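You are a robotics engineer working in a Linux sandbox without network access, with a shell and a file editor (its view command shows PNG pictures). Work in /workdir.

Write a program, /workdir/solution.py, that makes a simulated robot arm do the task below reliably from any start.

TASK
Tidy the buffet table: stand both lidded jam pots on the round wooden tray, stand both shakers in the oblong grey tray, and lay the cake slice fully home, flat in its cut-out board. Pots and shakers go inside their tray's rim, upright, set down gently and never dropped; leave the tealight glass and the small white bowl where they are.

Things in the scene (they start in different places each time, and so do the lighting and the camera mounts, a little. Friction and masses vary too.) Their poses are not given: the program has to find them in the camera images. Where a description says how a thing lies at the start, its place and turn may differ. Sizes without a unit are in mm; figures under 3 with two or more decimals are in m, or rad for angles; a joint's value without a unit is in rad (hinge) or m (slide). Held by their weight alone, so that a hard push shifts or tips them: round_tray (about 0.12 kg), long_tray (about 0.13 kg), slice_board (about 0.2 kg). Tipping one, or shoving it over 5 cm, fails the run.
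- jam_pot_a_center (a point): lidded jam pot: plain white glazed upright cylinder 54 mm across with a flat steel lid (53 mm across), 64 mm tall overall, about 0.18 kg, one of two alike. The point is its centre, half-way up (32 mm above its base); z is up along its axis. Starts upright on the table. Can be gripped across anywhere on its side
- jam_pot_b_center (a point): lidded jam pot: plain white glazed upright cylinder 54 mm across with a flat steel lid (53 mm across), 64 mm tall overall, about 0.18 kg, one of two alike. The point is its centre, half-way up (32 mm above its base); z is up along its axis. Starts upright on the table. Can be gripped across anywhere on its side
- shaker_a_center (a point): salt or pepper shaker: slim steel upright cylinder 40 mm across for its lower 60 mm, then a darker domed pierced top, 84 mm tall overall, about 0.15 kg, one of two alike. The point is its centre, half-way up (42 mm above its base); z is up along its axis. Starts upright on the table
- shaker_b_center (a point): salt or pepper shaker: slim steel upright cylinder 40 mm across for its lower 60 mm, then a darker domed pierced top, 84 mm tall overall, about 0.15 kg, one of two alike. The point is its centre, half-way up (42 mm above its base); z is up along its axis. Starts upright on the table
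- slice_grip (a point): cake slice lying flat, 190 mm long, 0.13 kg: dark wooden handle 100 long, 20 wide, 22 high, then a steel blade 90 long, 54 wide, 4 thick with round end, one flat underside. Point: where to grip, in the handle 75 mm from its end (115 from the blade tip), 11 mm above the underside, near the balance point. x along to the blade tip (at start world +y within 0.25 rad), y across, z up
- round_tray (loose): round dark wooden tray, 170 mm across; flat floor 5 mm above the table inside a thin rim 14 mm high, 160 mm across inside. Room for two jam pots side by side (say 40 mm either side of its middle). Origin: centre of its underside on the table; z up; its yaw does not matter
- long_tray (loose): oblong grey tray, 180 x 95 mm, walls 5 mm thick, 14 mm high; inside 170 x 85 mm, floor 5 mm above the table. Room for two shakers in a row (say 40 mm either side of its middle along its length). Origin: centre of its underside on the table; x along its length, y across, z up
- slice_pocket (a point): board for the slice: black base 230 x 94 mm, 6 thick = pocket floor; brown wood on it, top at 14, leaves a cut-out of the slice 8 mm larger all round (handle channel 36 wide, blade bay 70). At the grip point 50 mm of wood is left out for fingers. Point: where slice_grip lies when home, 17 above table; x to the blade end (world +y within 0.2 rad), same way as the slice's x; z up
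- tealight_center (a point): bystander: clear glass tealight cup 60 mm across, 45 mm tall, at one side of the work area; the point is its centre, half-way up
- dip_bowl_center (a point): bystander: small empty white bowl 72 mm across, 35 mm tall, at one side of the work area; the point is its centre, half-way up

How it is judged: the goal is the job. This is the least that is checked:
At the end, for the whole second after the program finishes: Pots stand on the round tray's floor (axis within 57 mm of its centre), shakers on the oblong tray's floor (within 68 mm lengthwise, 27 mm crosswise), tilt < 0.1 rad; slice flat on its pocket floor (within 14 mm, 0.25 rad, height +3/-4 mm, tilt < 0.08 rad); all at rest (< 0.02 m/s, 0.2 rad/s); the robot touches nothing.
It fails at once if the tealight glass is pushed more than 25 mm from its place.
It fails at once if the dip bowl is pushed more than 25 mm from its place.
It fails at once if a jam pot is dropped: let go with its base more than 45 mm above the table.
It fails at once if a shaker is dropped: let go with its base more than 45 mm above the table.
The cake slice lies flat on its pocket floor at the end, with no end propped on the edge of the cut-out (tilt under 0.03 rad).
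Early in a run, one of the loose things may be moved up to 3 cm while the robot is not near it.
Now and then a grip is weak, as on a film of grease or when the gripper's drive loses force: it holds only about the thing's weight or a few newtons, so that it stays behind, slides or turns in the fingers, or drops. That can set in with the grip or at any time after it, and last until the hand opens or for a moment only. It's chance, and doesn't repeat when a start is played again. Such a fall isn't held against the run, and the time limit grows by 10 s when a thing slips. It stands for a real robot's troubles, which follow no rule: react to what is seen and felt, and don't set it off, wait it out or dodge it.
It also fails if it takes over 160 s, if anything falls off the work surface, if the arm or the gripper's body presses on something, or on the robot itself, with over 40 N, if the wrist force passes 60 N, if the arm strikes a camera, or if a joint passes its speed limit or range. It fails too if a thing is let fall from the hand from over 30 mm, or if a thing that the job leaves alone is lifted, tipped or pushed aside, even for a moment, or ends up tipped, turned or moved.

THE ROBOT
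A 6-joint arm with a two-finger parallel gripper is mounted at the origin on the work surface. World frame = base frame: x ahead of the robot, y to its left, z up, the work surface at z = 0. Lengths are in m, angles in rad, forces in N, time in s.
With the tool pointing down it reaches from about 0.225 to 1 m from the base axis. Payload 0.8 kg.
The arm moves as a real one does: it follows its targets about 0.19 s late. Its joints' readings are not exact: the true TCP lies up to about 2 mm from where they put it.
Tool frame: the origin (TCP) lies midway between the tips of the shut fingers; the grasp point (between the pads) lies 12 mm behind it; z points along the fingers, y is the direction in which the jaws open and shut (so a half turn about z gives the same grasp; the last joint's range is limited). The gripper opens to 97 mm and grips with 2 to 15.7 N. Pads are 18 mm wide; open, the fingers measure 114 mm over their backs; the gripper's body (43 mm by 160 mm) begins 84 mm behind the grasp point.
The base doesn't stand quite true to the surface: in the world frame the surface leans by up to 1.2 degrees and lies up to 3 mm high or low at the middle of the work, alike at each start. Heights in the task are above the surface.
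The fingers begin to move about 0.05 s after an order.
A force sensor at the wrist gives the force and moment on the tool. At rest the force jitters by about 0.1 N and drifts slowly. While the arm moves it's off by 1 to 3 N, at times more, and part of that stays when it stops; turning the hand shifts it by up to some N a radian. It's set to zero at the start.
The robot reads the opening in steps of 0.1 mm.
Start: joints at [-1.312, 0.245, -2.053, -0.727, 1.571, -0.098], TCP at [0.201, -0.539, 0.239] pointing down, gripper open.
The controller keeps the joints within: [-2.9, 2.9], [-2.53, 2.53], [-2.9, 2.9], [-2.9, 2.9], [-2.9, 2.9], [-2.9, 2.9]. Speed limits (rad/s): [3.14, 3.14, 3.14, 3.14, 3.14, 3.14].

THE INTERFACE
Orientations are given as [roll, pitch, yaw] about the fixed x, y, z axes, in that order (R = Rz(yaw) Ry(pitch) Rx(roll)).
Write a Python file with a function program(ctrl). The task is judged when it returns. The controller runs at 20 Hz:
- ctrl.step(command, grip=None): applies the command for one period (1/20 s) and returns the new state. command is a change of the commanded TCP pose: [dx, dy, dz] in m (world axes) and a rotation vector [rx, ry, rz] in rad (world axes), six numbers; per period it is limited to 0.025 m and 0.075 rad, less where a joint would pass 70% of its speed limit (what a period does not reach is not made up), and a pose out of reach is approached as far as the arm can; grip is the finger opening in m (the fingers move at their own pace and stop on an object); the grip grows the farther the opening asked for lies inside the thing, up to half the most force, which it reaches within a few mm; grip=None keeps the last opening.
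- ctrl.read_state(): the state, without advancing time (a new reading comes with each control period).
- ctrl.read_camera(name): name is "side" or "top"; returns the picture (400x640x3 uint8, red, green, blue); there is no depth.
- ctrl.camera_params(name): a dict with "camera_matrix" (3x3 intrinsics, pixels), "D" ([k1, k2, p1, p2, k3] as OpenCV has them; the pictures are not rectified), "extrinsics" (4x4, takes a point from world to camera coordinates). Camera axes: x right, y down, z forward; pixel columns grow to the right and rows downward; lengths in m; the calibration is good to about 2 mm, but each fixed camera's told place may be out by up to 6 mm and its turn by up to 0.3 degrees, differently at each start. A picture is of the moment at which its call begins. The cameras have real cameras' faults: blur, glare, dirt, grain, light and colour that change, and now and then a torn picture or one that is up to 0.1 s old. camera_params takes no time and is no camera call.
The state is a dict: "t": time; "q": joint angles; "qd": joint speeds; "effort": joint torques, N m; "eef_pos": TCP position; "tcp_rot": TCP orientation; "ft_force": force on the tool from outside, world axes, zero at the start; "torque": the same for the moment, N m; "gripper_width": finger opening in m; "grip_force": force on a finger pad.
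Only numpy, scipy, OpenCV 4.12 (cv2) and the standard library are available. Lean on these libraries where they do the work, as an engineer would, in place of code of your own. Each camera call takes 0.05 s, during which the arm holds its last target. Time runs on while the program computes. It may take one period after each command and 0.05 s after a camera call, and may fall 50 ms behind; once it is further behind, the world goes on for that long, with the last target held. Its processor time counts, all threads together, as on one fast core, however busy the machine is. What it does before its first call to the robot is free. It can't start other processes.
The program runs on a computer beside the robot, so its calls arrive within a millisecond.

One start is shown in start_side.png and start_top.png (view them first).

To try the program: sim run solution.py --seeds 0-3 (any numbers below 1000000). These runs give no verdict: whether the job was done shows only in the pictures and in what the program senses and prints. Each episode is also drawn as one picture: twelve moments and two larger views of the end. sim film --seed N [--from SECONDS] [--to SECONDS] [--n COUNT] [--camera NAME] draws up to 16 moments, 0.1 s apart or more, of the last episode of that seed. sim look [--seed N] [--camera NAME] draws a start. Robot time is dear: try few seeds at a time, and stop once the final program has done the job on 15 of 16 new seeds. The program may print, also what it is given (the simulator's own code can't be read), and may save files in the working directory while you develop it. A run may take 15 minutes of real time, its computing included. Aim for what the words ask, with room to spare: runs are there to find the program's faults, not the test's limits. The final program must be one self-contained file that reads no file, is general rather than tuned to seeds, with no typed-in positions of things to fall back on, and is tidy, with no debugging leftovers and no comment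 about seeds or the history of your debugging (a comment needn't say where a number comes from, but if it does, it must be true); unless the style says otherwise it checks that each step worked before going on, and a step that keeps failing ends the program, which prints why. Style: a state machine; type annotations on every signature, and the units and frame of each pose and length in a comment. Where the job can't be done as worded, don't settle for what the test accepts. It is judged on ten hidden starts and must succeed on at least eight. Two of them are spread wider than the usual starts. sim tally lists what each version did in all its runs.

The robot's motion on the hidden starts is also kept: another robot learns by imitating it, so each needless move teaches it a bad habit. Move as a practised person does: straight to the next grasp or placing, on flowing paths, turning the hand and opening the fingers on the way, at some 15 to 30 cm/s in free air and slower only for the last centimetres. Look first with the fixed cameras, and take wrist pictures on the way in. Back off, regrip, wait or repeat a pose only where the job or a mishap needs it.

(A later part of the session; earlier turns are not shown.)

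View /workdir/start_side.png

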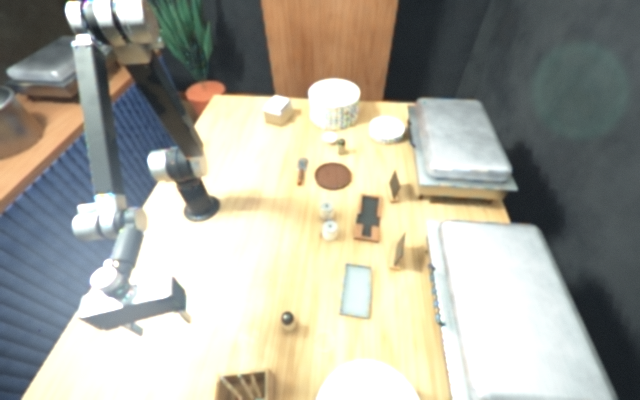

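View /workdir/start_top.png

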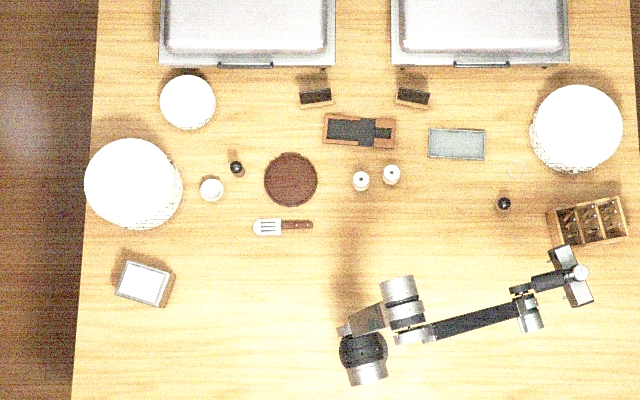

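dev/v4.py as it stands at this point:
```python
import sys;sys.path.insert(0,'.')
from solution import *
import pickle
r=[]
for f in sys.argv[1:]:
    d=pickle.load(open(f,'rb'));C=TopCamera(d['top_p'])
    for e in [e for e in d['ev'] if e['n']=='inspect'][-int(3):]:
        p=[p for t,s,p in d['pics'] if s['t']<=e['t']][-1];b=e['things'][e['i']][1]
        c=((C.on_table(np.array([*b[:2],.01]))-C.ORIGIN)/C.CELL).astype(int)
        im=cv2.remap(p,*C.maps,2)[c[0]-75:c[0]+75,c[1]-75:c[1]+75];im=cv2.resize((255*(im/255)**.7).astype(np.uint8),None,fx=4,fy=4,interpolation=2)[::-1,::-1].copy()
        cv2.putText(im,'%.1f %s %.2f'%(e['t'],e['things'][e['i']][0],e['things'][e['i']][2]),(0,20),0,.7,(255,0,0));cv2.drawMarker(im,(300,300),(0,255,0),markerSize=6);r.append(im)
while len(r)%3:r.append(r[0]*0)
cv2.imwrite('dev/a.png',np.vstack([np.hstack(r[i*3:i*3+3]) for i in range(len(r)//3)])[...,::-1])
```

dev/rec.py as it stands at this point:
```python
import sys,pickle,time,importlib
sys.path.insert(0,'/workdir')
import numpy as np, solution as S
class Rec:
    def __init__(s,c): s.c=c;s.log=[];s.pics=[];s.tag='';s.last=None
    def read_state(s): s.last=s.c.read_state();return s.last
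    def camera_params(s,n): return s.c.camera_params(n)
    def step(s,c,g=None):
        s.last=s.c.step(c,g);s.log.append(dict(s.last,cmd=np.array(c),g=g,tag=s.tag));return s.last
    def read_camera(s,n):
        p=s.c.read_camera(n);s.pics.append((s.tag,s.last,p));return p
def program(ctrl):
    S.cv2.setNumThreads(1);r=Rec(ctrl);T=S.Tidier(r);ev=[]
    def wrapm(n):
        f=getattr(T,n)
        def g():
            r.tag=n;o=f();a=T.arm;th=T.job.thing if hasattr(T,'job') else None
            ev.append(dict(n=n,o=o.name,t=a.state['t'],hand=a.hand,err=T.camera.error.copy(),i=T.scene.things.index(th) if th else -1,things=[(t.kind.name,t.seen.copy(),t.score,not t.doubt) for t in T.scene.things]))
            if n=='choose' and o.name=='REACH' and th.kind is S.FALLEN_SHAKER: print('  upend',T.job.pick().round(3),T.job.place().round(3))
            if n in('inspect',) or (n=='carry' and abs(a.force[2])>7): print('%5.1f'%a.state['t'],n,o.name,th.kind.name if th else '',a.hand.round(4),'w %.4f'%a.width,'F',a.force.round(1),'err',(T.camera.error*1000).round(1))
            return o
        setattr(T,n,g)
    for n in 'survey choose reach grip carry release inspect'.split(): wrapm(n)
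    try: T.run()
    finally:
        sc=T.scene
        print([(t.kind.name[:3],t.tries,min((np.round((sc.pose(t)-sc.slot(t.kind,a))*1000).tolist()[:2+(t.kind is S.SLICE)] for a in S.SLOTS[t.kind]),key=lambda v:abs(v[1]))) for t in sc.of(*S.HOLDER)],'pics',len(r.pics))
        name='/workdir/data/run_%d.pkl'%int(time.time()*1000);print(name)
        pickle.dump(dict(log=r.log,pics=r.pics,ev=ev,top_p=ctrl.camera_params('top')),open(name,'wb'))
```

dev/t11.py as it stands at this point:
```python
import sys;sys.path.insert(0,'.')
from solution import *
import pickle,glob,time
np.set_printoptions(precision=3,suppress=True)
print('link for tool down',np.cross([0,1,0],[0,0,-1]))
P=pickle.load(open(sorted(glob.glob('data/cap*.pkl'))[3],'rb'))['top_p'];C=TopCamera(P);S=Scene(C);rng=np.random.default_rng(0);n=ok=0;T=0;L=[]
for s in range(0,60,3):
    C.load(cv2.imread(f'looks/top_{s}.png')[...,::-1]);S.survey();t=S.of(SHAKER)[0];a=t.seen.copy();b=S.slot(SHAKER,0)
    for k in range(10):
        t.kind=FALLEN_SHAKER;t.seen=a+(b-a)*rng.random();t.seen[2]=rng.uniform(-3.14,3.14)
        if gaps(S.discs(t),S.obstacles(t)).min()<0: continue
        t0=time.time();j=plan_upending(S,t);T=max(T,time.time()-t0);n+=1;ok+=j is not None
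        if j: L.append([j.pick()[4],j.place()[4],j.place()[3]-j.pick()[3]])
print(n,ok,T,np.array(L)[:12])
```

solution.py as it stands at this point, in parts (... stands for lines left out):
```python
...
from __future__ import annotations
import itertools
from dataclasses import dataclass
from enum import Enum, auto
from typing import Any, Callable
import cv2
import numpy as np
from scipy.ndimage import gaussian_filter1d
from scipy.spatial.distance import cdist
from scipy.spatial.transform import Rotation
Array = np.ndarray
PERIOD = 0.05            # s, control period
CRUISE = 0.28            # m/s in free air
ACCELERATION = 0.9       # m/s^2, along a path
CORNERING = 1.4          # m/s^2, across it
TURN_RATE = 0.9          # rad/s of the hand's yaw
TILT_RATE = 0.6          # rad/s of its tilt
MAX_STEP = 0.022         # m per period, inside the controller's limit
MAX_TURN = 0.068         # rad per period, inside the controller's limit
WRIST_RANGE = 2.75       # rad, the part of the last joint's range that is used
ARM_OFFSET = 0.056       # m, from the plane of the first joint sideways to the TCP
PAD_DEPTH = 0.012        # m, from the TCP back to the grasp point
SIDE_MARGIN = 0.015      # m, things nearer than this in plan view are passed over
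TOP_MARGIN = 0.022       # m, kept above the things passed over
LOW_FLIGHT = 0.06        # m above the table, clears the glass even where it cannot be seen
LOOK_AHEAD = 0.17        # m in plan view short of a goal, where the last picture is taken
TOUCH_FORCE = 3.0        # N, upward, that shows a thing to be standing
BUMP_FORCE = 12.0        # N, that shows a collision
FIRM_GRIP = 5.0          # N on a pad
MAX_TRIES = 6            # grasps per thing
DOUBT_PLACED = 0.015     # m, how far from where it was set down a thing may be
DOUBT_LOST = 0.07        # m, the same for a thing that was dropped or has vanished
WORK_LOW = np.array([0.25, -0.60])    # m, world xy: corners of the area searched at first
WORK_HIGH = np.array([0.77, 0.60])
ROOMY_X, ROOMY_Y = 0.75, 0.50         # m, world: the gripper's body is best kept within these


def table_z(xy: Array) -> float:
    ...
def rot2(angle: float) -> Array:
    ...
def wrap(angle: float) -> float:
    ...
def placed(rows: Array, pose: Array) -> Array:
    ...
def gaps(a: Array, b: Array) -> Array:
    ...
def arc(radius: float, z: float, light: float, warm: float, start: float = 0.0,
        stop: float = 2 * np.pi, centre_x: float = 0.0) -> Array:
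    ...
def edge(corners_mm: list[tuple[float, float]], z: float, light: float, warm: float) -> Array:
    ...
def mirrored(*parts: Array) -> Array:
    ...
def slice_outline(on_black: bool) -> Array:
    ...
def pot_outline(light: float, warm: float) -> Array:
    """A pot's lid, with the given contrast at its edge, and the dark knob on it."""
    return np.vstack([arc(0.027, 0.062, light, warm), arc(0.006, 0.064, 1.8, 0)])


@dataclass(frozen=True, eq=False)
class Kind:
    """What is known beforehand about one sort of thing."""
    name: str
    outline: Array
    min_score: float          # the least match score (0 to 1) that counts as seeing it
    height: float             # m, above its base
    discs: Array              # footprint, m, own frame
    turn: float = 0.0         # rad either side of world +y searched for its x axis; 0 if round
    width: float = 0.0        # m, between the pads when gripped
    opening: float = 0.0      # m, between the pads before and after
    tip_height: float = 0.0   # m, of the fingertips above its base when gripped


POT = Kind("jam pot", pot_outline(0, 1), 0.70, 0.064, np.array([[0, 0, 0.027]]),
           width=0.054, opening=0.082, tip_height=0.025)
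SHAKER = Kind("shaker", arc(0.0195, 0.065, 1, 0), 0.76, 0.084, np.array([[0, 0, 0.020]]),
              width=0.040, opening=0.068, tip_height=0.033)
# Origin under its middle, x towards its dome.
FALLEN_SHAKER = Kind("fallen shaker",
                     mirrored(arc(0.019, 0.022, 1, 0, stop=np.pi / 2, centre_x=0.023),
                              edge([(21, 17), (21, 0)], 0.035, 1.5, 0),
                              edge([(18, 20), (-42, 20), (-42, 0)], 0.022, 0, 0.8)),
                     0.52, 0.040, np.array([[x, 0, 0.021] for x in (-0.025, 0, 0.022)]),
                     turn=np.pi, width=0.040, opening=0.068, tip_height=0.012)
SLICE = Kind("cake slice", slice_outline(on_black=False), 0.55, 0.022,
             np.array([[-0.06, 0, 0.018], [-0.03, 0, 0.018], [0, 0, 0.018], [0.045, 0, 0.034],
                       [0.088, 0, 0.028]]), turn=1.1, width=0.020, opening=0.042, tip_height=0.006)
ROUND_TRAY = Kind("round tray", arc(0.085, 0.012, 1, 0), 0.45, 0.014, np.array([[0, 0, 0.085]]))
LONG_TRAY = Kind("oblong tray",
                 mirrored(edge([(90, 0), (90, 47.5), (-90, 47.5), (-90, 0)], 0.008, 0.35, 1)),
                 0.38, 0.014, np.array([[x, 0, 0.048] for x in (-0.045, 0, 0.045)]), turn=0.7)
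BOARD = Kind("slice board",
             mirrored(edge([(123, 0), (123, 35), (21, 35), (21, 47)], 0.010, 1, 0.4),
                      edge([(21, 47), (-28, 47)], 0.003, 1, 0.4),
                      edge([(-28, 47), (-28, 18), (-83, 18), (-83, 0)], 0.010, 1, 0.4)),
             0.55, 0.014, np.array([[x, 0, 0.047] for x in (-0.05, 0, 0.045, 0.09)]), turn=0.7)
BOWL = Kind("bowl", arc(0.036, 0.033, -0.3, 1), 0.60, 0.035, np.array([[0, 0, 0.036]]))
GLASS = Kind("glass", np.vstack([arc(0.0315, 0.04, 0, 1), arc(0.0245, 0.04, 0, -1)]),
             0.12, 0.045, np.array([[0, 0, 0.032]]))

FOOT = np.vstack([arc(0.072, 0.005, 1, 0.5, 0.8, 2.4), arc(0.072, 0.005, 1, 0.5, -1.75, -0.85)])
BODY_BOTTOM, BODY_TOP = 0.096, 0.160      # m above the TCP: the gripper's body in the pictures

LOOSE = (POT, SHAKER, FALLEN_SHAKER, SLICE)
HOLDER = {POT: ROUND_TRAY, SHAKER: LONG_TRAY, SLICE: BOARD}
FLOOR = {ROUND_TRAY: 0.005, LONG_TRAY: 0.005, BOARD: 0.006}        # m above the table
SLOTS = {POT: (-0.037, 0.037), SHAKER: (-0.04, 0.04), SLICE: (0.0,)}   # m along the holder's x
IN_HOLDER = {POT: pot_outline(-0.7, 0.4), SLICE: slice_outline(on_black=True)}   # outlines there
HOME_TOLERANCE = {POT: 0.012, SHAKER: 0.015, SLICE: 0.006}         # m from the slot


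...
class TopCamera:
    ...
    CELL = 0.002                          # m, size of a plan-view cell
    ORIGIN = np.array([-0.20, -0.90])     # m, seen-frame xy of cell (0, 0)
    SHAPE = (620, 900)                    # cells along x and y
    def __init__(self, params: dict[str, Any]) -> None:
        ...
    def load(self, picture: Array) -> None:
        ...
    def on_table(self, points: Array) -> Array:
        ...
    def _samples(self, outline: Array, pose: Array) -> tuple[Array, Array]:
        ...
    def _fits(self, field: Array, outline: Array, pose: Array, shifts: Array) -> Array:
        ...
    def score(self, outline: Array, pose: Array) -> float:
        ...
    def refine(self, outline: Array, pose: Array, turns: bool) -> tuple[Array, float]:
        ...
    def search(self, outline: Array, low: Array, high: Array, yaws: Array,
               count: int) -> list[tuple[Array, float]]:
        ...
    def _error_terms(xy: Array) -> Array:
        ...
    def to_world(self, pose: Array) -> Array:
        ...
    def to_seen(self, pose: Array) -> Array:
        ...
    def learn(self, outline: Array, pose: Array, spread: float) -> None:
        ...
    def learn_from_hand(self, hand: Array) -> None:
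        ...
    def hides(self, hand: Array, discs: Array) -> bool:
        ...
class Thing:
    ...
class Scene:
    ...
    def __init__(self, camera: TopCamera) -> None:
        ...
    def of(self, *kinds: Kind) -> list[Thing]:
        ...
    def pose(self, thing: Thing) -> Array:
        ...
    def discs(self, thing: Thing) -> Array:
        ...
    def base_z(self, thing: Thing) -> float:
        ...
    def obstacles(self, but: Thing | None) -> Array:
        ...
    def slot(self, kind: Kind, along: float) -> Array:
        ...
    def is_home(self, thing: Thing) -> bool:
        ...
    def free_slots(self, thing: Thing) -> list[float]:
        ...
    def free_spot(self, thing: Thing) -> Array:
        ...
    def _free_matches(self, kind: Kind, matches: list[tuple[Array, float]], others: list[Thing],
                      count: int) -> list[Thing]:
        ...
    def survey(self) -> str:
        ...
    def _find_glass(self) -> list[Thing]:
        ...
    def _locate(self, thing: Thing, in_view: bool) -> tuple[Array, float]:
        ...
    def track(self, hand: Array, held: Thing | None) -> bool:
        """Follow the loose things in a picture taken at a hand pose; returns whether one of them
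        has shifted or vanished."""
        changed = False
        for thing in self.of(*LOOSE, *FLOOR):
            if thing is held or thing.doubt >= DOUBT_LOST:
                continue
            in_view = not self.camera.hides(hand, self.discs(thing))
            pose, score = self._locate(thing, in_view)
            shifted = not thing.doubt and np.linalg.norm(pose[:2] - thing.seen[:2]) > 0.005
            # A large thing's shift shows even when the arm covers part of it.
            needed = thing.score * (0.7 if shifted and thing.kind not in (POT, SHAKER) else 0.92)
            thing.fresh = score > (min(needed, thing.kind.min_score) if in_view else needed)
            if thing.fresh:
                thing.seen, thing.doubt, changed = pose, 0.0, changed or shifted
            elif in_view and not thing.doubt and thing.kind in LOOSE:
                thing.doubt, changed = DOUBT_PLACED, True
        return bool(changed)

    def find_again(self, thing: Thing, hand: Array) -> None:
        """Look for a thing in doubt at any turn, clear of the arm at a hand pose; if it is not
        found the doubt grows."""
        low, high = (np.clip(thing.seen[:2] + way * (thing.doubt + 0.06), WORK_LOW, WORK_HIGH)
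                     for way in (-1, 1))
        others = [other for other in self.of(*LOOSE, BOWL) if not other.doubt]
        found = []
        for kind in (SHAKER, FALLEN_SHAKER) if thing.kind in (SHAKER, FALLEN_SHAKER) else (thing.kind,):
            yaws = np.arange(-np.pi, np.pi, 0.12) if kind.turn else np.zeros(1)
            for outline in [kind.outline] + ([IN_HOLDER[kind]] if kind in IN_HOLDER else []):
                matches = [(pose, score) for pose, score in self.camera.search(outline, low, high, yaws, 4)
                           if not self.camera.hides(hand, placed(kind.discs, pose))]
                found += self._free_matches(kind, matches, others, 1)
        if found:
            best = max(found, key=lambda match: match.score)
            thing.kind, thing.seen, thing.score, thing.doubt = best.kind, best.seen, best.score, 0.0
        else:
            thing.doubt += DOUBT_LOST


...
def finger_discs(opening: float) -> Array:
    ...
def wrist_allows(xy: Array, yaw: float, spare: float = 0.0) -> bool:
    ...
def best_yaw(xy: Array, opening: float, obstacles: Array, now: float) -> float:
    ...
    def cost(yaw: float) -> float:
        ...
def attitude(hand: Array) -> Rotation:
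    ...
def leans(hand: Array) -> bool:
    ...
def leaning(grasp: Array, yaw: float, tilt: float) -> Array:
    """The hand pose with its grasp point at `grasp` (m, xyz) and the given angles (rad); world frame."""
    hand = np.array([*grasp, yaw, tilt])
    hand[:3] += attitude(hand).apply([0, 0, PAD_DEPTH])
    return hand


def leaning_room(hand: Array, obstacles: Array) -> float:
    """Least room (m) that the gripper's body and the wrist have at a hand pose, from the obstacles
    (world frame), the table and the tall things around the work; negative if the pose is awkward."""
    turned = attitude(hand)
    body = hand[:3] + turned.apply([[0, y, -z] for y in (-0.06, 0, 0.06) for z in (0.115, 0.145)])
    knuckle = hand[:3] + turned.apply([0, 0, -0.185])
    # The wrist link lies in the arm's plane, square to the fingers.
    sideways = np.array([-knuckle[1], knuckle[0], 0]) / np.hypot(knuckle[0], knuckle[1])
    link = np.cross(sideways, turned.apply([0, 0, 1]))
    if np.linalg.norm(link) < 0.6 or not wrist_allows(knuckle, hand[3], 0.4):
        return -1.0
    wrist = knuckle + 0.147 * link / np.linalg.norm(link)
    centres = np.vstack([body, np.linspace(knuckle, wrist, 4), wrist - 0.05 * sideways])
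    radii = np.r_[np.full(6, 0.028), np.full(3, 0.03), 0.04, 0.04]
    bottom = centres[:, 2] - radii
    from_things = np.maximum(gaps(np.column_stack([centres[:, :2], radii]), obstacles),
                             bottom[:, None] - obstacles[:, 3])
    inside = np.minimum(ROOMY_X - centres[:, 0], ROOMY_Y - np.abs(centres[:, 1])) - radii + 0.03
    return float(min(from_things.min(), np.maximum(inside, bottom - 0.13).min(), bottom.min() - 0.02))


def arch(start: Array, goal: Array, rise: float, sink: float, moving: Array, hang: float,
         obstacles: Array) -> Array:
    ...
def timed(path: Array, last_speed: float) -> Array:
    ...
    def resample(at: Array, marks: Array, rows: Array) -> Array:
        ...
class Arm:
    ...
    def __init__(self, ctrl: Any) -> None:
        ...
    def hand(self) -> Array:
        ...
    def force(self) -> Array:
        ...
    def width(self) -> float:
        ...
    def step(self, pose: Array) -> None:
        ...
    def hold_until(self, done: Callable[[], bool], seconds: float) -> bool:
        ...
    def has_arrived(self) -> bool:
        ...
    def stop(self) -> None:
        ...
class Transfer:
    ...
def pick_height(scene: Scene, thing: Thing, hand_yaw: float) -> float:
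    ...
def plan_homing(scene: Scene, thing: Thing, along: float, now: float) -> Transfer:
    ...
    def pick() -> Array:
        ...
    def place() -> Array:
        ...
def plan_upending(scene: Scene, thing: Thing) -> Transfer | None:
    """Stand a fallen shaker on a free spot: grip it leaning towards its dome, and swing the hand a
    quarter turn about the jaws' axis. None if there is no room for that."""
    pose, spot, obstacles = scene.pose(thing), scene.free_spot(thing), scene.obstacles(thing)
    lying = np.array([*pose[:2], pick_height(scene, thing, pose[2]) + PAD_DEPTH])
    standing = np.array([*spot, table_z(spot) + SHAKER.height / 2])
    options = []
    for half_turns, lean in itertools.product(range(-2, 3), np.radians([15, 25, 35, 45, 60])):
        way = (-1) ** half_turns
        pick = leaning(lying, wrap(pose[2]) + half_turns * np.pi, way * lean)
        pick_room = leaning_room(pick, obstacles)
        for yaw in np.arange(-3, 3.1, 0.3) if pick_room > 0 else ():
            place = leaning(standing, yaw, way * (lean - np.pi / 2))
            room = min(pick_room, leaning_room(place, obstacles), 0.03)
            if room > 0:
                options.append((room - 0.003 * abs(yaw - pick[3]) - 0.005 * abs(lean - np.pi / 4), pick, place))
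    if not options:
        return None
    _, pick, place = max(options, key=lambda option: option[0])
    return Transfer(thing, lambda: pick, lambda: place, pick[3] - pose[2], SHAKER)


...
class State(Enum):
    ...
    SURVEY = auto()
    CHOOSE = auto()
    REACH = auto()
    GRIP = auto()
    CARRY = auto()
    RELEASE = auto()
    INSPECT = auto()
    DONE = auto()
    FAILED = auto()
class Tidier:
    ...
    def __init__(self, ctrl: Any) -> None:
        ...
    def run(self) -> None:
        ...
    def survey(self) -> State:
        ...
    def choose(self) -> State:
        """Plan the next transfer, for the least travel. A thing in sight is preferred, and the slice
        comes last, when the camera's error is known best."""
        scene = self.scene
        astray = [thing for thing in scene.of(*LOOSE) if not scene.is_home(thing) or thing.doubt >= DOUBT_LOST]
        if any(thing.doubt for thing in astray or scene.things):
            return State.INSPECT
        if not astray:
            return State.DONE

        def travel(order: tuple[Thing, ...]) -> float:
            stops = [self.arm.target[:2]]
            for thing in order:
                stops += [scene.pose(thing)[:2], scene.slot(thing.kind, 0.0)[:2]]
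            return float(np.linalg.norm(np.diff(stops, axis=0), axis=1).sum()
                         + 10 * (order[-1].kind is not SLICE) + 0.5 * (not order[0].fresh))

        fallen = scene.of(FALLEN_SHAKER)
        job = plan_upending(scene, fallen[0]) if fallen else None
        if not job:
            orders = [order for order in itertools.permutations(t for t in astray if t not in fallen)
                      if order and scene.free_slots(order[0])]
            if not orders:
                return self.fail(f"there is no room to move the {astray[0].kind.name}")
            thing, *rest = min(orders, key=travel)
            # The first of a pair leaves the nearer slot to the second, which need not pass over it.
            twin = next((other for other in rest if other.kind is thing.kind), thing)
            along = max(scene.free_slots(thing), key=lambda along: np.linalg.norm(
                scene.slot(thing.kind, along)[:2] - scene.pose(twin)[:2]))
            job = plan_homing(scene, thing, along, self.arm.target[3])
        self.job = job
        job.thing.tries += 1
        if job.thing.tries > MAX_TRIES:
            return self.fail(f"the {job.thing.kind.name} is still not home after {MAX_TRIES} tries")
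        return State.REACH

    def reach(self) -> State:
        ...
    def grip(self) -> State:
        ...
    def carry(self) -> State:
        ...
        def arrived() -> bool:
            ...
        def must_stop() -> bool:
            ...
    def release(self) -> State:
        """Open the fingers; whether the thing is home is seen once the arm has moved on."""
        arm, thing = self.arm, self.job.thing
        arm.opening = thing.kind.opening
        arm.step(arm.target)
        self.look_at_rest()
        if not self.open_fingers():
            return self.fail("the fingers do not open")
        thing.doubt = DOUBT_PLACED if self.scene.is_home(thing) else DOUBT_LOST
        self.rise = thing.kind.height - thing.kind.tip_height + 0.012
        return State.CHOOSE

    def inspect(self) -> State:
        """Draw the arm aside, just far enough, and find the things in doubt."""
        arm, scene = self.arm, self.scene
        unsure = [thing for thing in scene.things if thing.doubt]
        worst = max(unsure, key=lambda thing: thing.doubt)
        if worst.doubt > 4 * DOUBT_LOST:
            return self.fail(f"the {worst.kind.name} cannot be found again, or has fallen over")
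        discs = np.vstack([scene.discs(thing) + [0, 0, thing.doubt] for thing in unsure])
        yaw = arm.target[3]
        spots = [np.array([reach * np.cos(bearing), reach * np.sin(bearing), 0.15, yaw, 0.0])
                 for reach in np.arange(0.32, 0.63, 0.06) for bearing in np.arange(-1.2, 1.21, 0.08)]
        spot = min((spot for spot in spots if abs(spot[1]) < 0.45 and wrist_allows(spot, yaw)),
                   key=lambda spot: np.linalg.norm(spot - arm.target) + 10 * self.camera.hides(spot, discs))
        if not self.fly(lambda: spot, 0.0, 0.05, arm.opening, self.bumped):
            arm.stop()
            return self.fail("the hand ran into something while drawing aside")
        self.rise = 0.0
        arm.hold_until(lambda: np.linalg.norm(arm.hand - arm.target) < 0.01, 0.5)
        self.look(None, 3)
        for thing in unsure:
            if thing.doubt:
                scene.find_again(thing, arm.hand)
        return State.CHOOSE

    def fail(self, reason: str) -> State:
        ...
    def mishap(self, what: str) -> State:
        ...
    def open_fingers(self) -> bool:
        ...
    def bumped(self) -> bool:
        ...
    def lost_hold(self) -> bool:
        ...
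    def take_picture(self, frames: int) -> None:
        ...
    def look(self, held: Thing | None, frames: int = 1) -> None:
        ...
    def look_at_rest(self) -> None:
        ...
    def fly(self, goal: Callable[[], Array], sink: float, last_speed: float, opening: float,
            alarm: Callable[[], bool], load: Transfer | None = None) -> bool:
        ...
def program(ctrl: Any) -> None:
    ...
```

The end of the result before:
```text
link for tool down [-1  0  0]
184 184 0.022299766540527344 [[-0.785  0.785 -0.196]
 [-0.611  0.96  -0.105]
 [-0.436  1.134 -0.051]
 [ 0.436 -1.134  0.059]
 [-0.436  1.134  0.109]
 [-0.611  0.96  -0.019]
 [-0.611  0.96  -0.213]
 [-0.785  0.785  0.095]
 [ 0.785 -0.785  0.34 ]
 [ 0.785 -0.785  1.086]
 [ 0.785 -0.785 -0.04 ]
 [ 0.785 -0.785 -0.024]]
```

```bash
cd /workdir; sed -i '1s/.*/FAULTS=[(22,6,.001),(18,6,.001),(26,6,.001),(22,6,.001),(20,6,.001)]/' dev/fault.py; sim run dev/fault.py --seeds 13-14
```

```text
seed 13: ran (11.38 s, 0.78 s of it while the program computed)
  peaks (forces smoothed over 0.04 s; joint_speed as a share of its limit): {'wrist_N': 3.04, 'joint_speed': 0.31}
  printed:
    fault jam pot (22, 6, 0.001) 3.8
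    5.4 s, jam pot: it slipped out of the fingers
      7.1 inspect CHOOSE jam pot [ 0.5354  0.1702  0.1509 -1.2135 -0.    ] w 0.0821 F [ 0.   0.6 -0.1] err [10.2  6.6 -1.3  4.1]
      8.1 inspect CHOOSE jam pot [ 0.4984  0.2518  0.1508 -1.2125  0.    ] w 0.0821 F [-0.3  0.2 -0. ] err [10.2  6.6 -1.3  4.1]
      8.9 inspect CHOOSE jam pot [ 0.433   0.2645  0.1509 -1.2133  0.    ] w 0.0821 F [-0.7  0.5 -0.3] err [10.2  6.6 -1.3  4.1]
      9.9 inspect CHOOSE jam pot [ 3.3880e-01  2.8780e-01  1.5100e-01 -1.2124e+00  1.0000e-04] w 0.0821 F [0.1 0.1 0.4] err [10.2  6.6 -1.3  4.1]
      9.9 inspect FAILED jam pot [ 3.3880e-01  2.8780e-01  1.5100e-01 -1.2124e+00  1.0000e-04] w 0.0821 F [0.1 0.1 0.4] err [10.2  6.6 -1.3  4.1]
    Stopped: the jam pot cannot be found again, or has fallen over.
    [('cak', 0, [-174.0, 489.0, 180.0]), ('jam', 1, [-32.0, -26.0]), ('jam', 0, [-230.0, 275.0]), ('sha', 0, [-100.0, -533.0]), ('sha', 0, [-102.0, -240.0])] pics 19
    /workdir/data/run_1799215222757.pkl
seed 14: ran (35.93 s, 1.18 s of it while the program computed)
  peaks (forces smoothed over 0.04 s; joint_speed as a share of its limit): {'wrist_N': 4.36, 'joint_speed': 0.33}
  printed:
    fault shaker (22, 6, 0.001) 3.8
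    5.3 s, shaker: it slipped out of the fingers
      7.1 inspect CHOOSE shaker [ 4.3980e-01 -4.4190e-01  1.5240e-01 -1.2126e+00 -1.1000e-03] w 0.0680 F [-0.5 -0.  -0.3] err [1.2 4.2 0.3 4.3]
      8.3 inspect CHOOSE fallen shaker [ 0.363  -0.4333  0.151  -1.2147  0.    ] w 0.0680 F [-0.6  0.4  0.2] err [1.2 4.2 0.3 4.3]
      upend [ 0.487 -0.12   0.013  0.498  0.436] [ 0.401 -0.129  0.037  1.5   -1.134]
    fault fallen shaker None 12.8
     21.0 inspect CHOOSE shaker [ 2.6630e-01 -2.7240e-01  1.5790e-01  1.4998e+00 -8.0000e-04] w 0.0680 F [ 0.6  0.3 -0.6] err [1.2 4.2 0.3 4.3]
    fault shaker None 23.3
    fault jam pot (18, 6, 0.001) 28.9
    30.3 s, jam pot: it slipped out of the fingers
     31.5 inspect CHOOSE jam pot [ 0.5007  0.364   0.1536  1.4999 -0.0027] w 0.0821 F [0.2 0.8 0. ] err [1.  5.  1.3 5.9]
     32.5 inspect CHOOSE jam pot [ 4.3850e-01  4.3790e-01  1.5150e-01  1.5006e+00 -8.0000e-04] w 0.0821 F [-0.5  0.8  0.2] err [1.  5.  1.3 5.9]
     33.6 inspect CHOOSE jam pot [0.3243 0.3878 0.1488 1.4992 0.0031] w 0.0821 F [-0.7  0.1 -0.3] err [1.  5.  1.3 5.9]
     34.5 inspect CHOOSE jam pot [ 2.5870e-01  4.2600e-01  1.5080e-01  1.5006e+00 -1.0000e-04] w 0.0821 F [0.2 0.7 0.1] err [1.  5.  1.3 5.9]
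     34.5 inspect FAILED jam pot [ 2.5870e-01  4.2600e-01  1.5080e-01  1.5006e+00 -1.0000e-04] w 0.0821 F [0.2 0.7 0.1] err [1.  5.  1.3 5.9]
    Stopped: the jam pot cannot be found again, or has fallen over.
    [('cak', 0, [-263.0, -304.0, -652.0]), ('jam', 1, [-45.0, -111.0]), ('jam', 0, [-250.0, 36.0]), ('sha', 3, [0.0, 0.0]), ('sha', 0, [-220.0, 430.0])] pics 37
    /workdir/data/run_1799215243893.pkl
seed 13 drawn, picture: /workdir/pics/film_21_13.png
seed 14 drawn, picture: /workdir/pics/film_21_14.png
2 run
```

```bash
cd /workdir; python3 dev/v4.py data/run_1799215222757.pkl data/run_1799215243893.pkl; sim film --seed 14 --from 10 --to 20 --n 16
```

View /workdir/dev/a.png

View /workdir/pics/film_21_14.png

```text
picture: /workdir/pics/part_1_14.png
```

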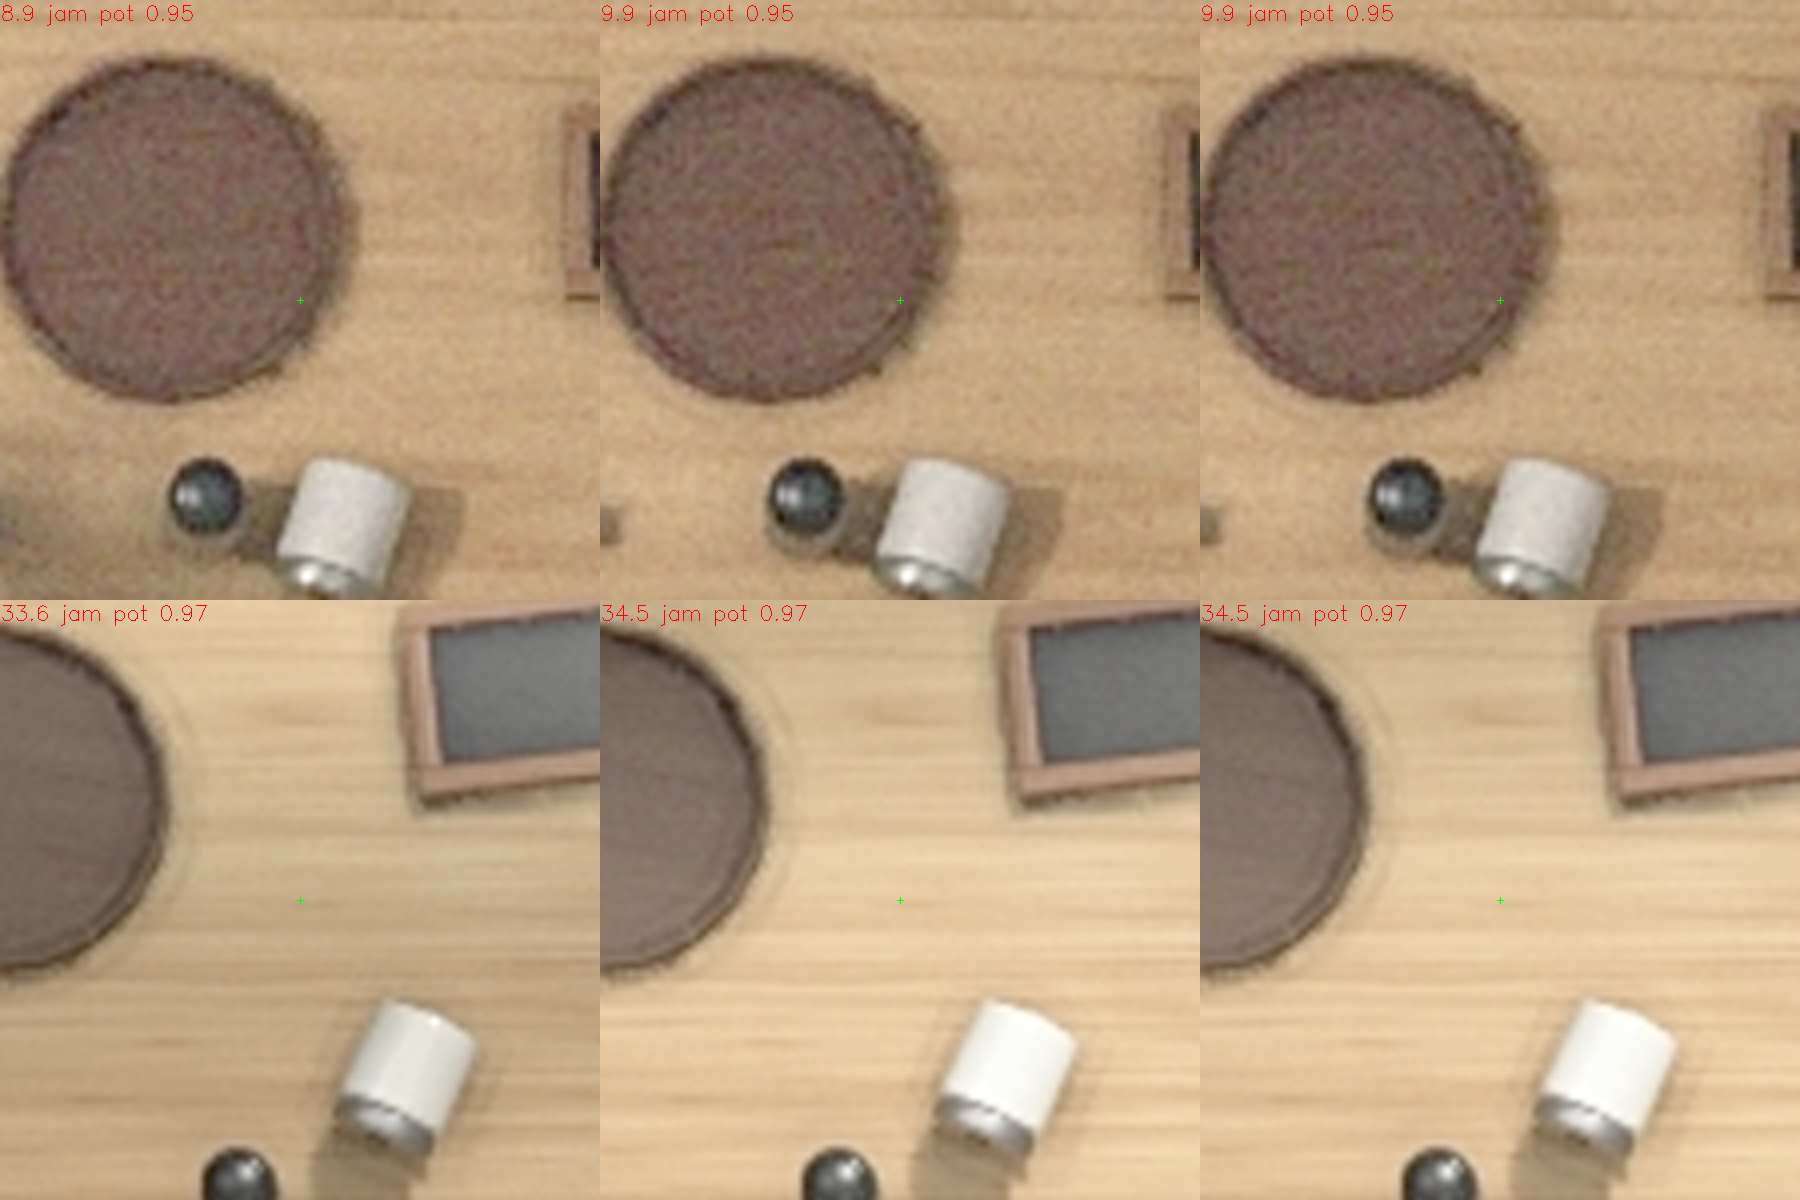

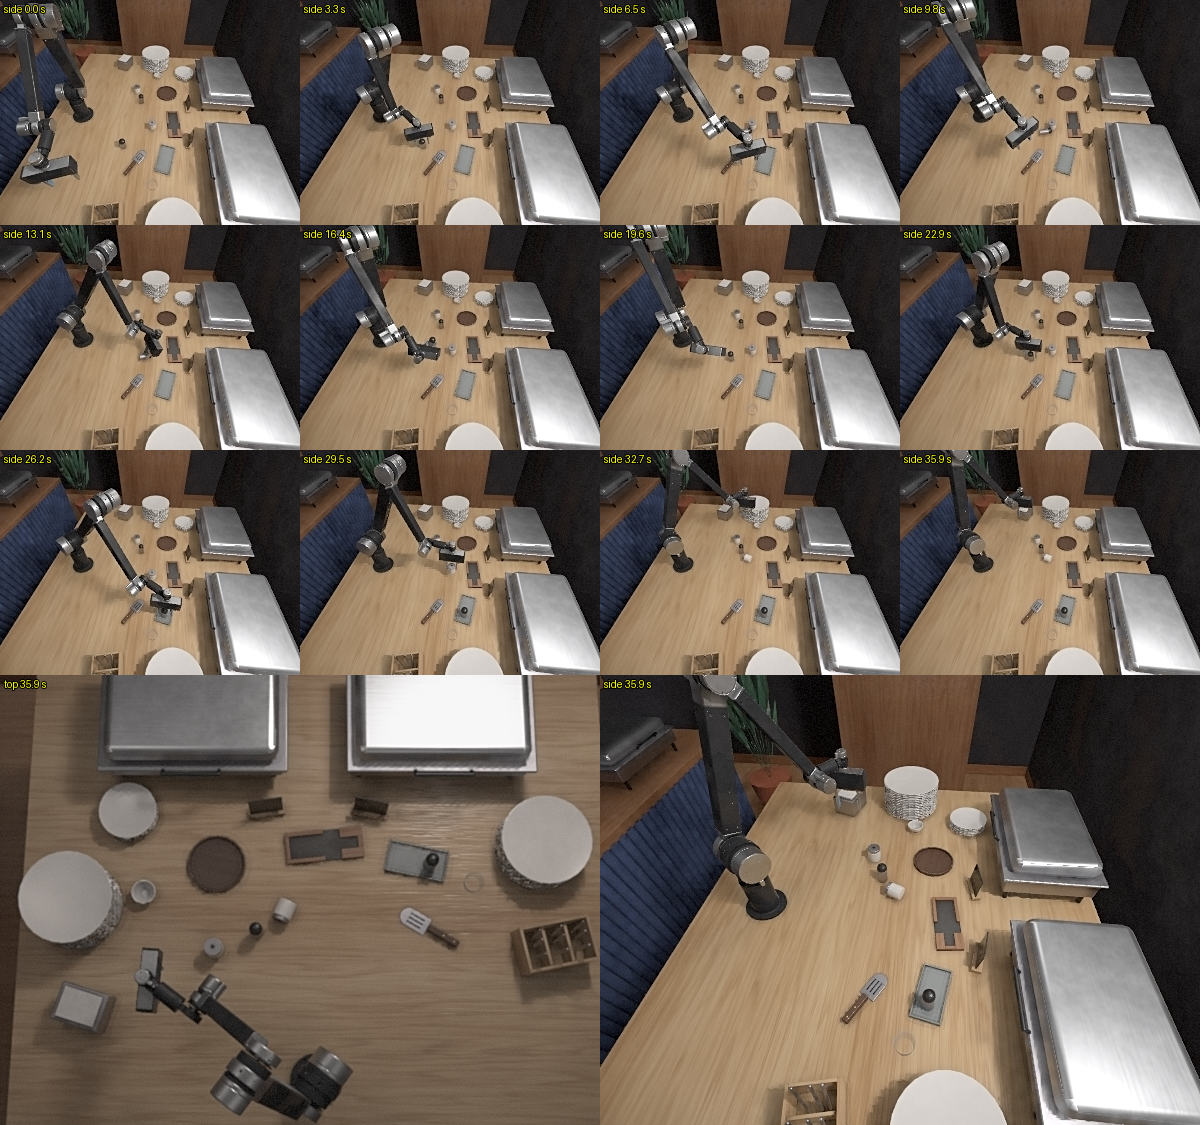

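```bash
cd /workdir; python3 - <<'E'
s=open('solution.py').read()
def rep(a,b):
    global s
    assert a in s,a
    s=s.replace(a,b)
rep('''# Origin under its middle, x towards its dome.
''','''# A fallen thing has its origin under its middle and x towards its top.
FALLEN_POT = Kind("fallen jam pot",
                  mirrored(edge([(30, 0), (30, 25)], 0.027, 0, 0.6),
                           edge([(29, 27), (21, 27)], 0.027, 1, 0.6),
                           edge([(20, 0), (20, 15)], 0.052, -2, 0), edge([(20, 15), (20, 25)], 0.044, -2, 0),
                           edge([(19, 27), (-33, 27), (-33, 0)], 0.027, -0.4, 0.8)),
                  0.55, 0.054, np.array([[x, 0, 0.029] for x in (-0.012, 0.012)]),
                  turn=np.pi, width=0.054, opening=0.082, tip_height=0.019)
''')
rep("LOOSE = (POT, SHAKER, FALLEN_SHAKER, SLICE)\n","LOOSE = (POT, SHAKER, SLICE, FALLEN_POT, FALLEN_SHAKER)\nUPRIGHT = {FALLEN_POT: POT, FALLEN_SHAKER: SHAKER}\n")
rep("        for kind in (SHAKER, FALLEN_SHAKER) if thing.kind in (SHAKER, FALLEN_SHAKER) else (thing.kind,):","        for kind in next((pair for pair in UPRIGHT.items() if thing.kind in pair), (thing.kind,)):")
rep("(thing.doubt + 0.06)","(thing.doubt + 0.08)")
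rep("DOUBT_LOST = 0.07 ","DOUBT_LOST = 0.09 ")
rep("> 4 * DOUBT_LOST","> 3.5 * DOUBT_LOST")
rep(" cannot be found again, or has fallen over"," cannot be found again")
rep("DOUBT_PLACED if self.scene.is_home(thing) else DOUBT_LOST","DOUBT_PLACED")
rep('''Stand a fallen shaker on a free spot: grip it leaning towards its dome''','''Stand a fallen thing on a free spot: grip it leaning towards its top''')
rep("table_z(spot) + SHAKER.height / 2","table_z(spot) + UPRIGHT[thing.kind].height / 2")
rep("pick[3] - pose[2], SHAKER)","pick[3] - pose[2], UPRIGHT[thing.kind])")
rep("scene.of(FALLEN_SHAKER)","scene.of(*UPRIGHT)")
rep("leaning_room(pick, obstacles)","leaning_room(pick, thing.kind.opening, obstacles)")
rep("leaning_room(place, obstacles)","leaning_room(place, thing.kind.opening, obstacles)")
rep('''def leaning_room(hand: Array, obstacles: Array) -> float:
    """Least room (m) that the gripper's body and the wrist have at a hand pose, from the obstacles
    (world frame), the table and the tall things around the work; negative if the pose is awkward."""
    turned = attitude(hand)
''','''def leaning_room(hand: Array, opening: float, obstacles: Array) -> float:
    """Least room (m) that the gripper, at an opening (m), and the wrist have at a hand pose, from the
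    obstacles (world frame), the table and the tall things around the work; negative if the pose is
    awkward for the joints. The parts are taken as spheres."""
    turned = attitude(hand)
    fingers = hand[:3] + turned.apply([[0, y, -z] for y in finger_discs(opening)[:, 1] for z in (0.01, 0.04, 0.07)])
''')
rep('''np.vstack([body, np''','''np.vstack([fingers, body, np''')
rep("np.r_[np.full(6, 0.028), np.full(3, 0.03), 0.04, 0.04]","np.repeat([0.009, 0.028, 0.03, 0.04], [6, 6, 3, 2])")
rep("bottom.min() - 0.02))","bottom[6:].min() - 0.02))")
rep("job = plan_upending(scene, fallen[0]) if fallen else None","job = next(filter(None, (plan_upending(scene, thing) for thing in fallen)), None)")
open('solution.py','w').write(s)
for f in('dev/rec.py','dev/fault.py'):
    r=open(f).read().replace("th.kind is S.FALLEN_SHAKER","th.kind in S.UPRIGHT").replace("def program(ctrl):","np.set_printoptions(suppress=True,linewidth=200)\ndef program(ctrl):");open(f,'w').write(r)
E
cat > dev/t12.py <<'E'
import sys;sys.path.insert(0,'.')
from solution import *
import pickle,glob
np.set_printoptions(precision=3,suppress=True,linewidth=200)
Y=np.arange(-np.pi,np.pi,.12);FO=FALLEN_POT.outline;r=[]
for f in ('data/run_1799215222757.pkl','data/run_1799215243893.pkl'):
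    d=pickle.load(open(f,'rb'));C=TopCamera(d['top_p'])
    for e in [e for e in d['ev'] if e['n']=='inspect'][-4:-1]:
        p=[p for t,s,p in d['pics'] if s['t']<=e['t']][-1];C.load(p);b=e['things'][e['i']][1]
        m=C.search(FO,b[:2]-.17,b[:2]+.17,Y,4);b=m[0][0];fl=C.search(FO,b[:2]-.02,b[:2]+.02,b[2]+np.pi+np.array([-.1,0,.1]),1)[0][1]
        print(b,[round(x[1],2) for x in m],'flip %.2f'%fl,'up',[round(C.search(o,b[:2]-.04,b[:2]+.04,np.zeros(1),2)[0][1],2) for o in(POT.outline,IN_HOLDER[POT])])
    c=((C.on_table(np.array([*b[:2],.03]))-C.ORIGIN)/C.CELL).astype(int);im=cv2.resize(cv2.remap(p,*C.maps,2)[c[0]-35:c[0]+35,c[1]-35:c[1]+35],None,fx=8,fy=8,interpolation=2)
    for q in (C._samples(FO,b)[0]-c+35)*8+4: cv2.circle(im,(int(q[1]),int(q[0])),2,(255,0,0),-1)
    r.append(im)
cv2.imwrite('dev/a.png',np.hstack(r)[...,::-1])
S=Scene(C);u=[]
for s in range(0,60,2):
    C.load(cv2.imread(f'looks/top_{s}.png')[...,::-1]);S.survey()
    u+=[(C.search(FO,t.seen[:2]-.03,t.seen[:2]+.03,Y,1)[0][1],t.score) for t in S.of(POT)]
u=np.array(u);print(u[:,0].max(),np.sort(u[:,1]-u[:,0])[:5])
E
python3 dev/t12.py;python3 dev/t11.py | head -2
```

View /workdir/dev/a.png

```text
[ 0.47  -0.066  2.822] [0.75, 0.44, 0.36, 0.35] flip 0.67 up [0.39, 0.34]
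[ 0.47  -0.066  2.826] [0.74, 0.44, 0.38, 0.38] flip 0.66 up [0.42, 0.36]
[ 0.47  -0.066  2.826] [0.77, 0.36, 0.34, 0.34] flip 0.69 up [0.47, 0.37]
[0.484 0.1   2.718] [0.9, 0.63, 0.48, 0.4] flip 0.77 up [0.7, 0.4]
[0.484 0.1   2.734] [0.89, 0.47, 0.41, 0.39] flip 0.76 up [0.71, 0.37]
[0.484 0.1   2.718] [0.9, 0.51, 0.41, 0.39] flip 0.76 up [0.66, 0.42]
0.7407838055932784 [0.181 0.205 0.24  0.254 0.254]
link for tool down [-1  0  0]
184 182 0.024890422821044922 [[-0.785  0.785 -0.196]
```

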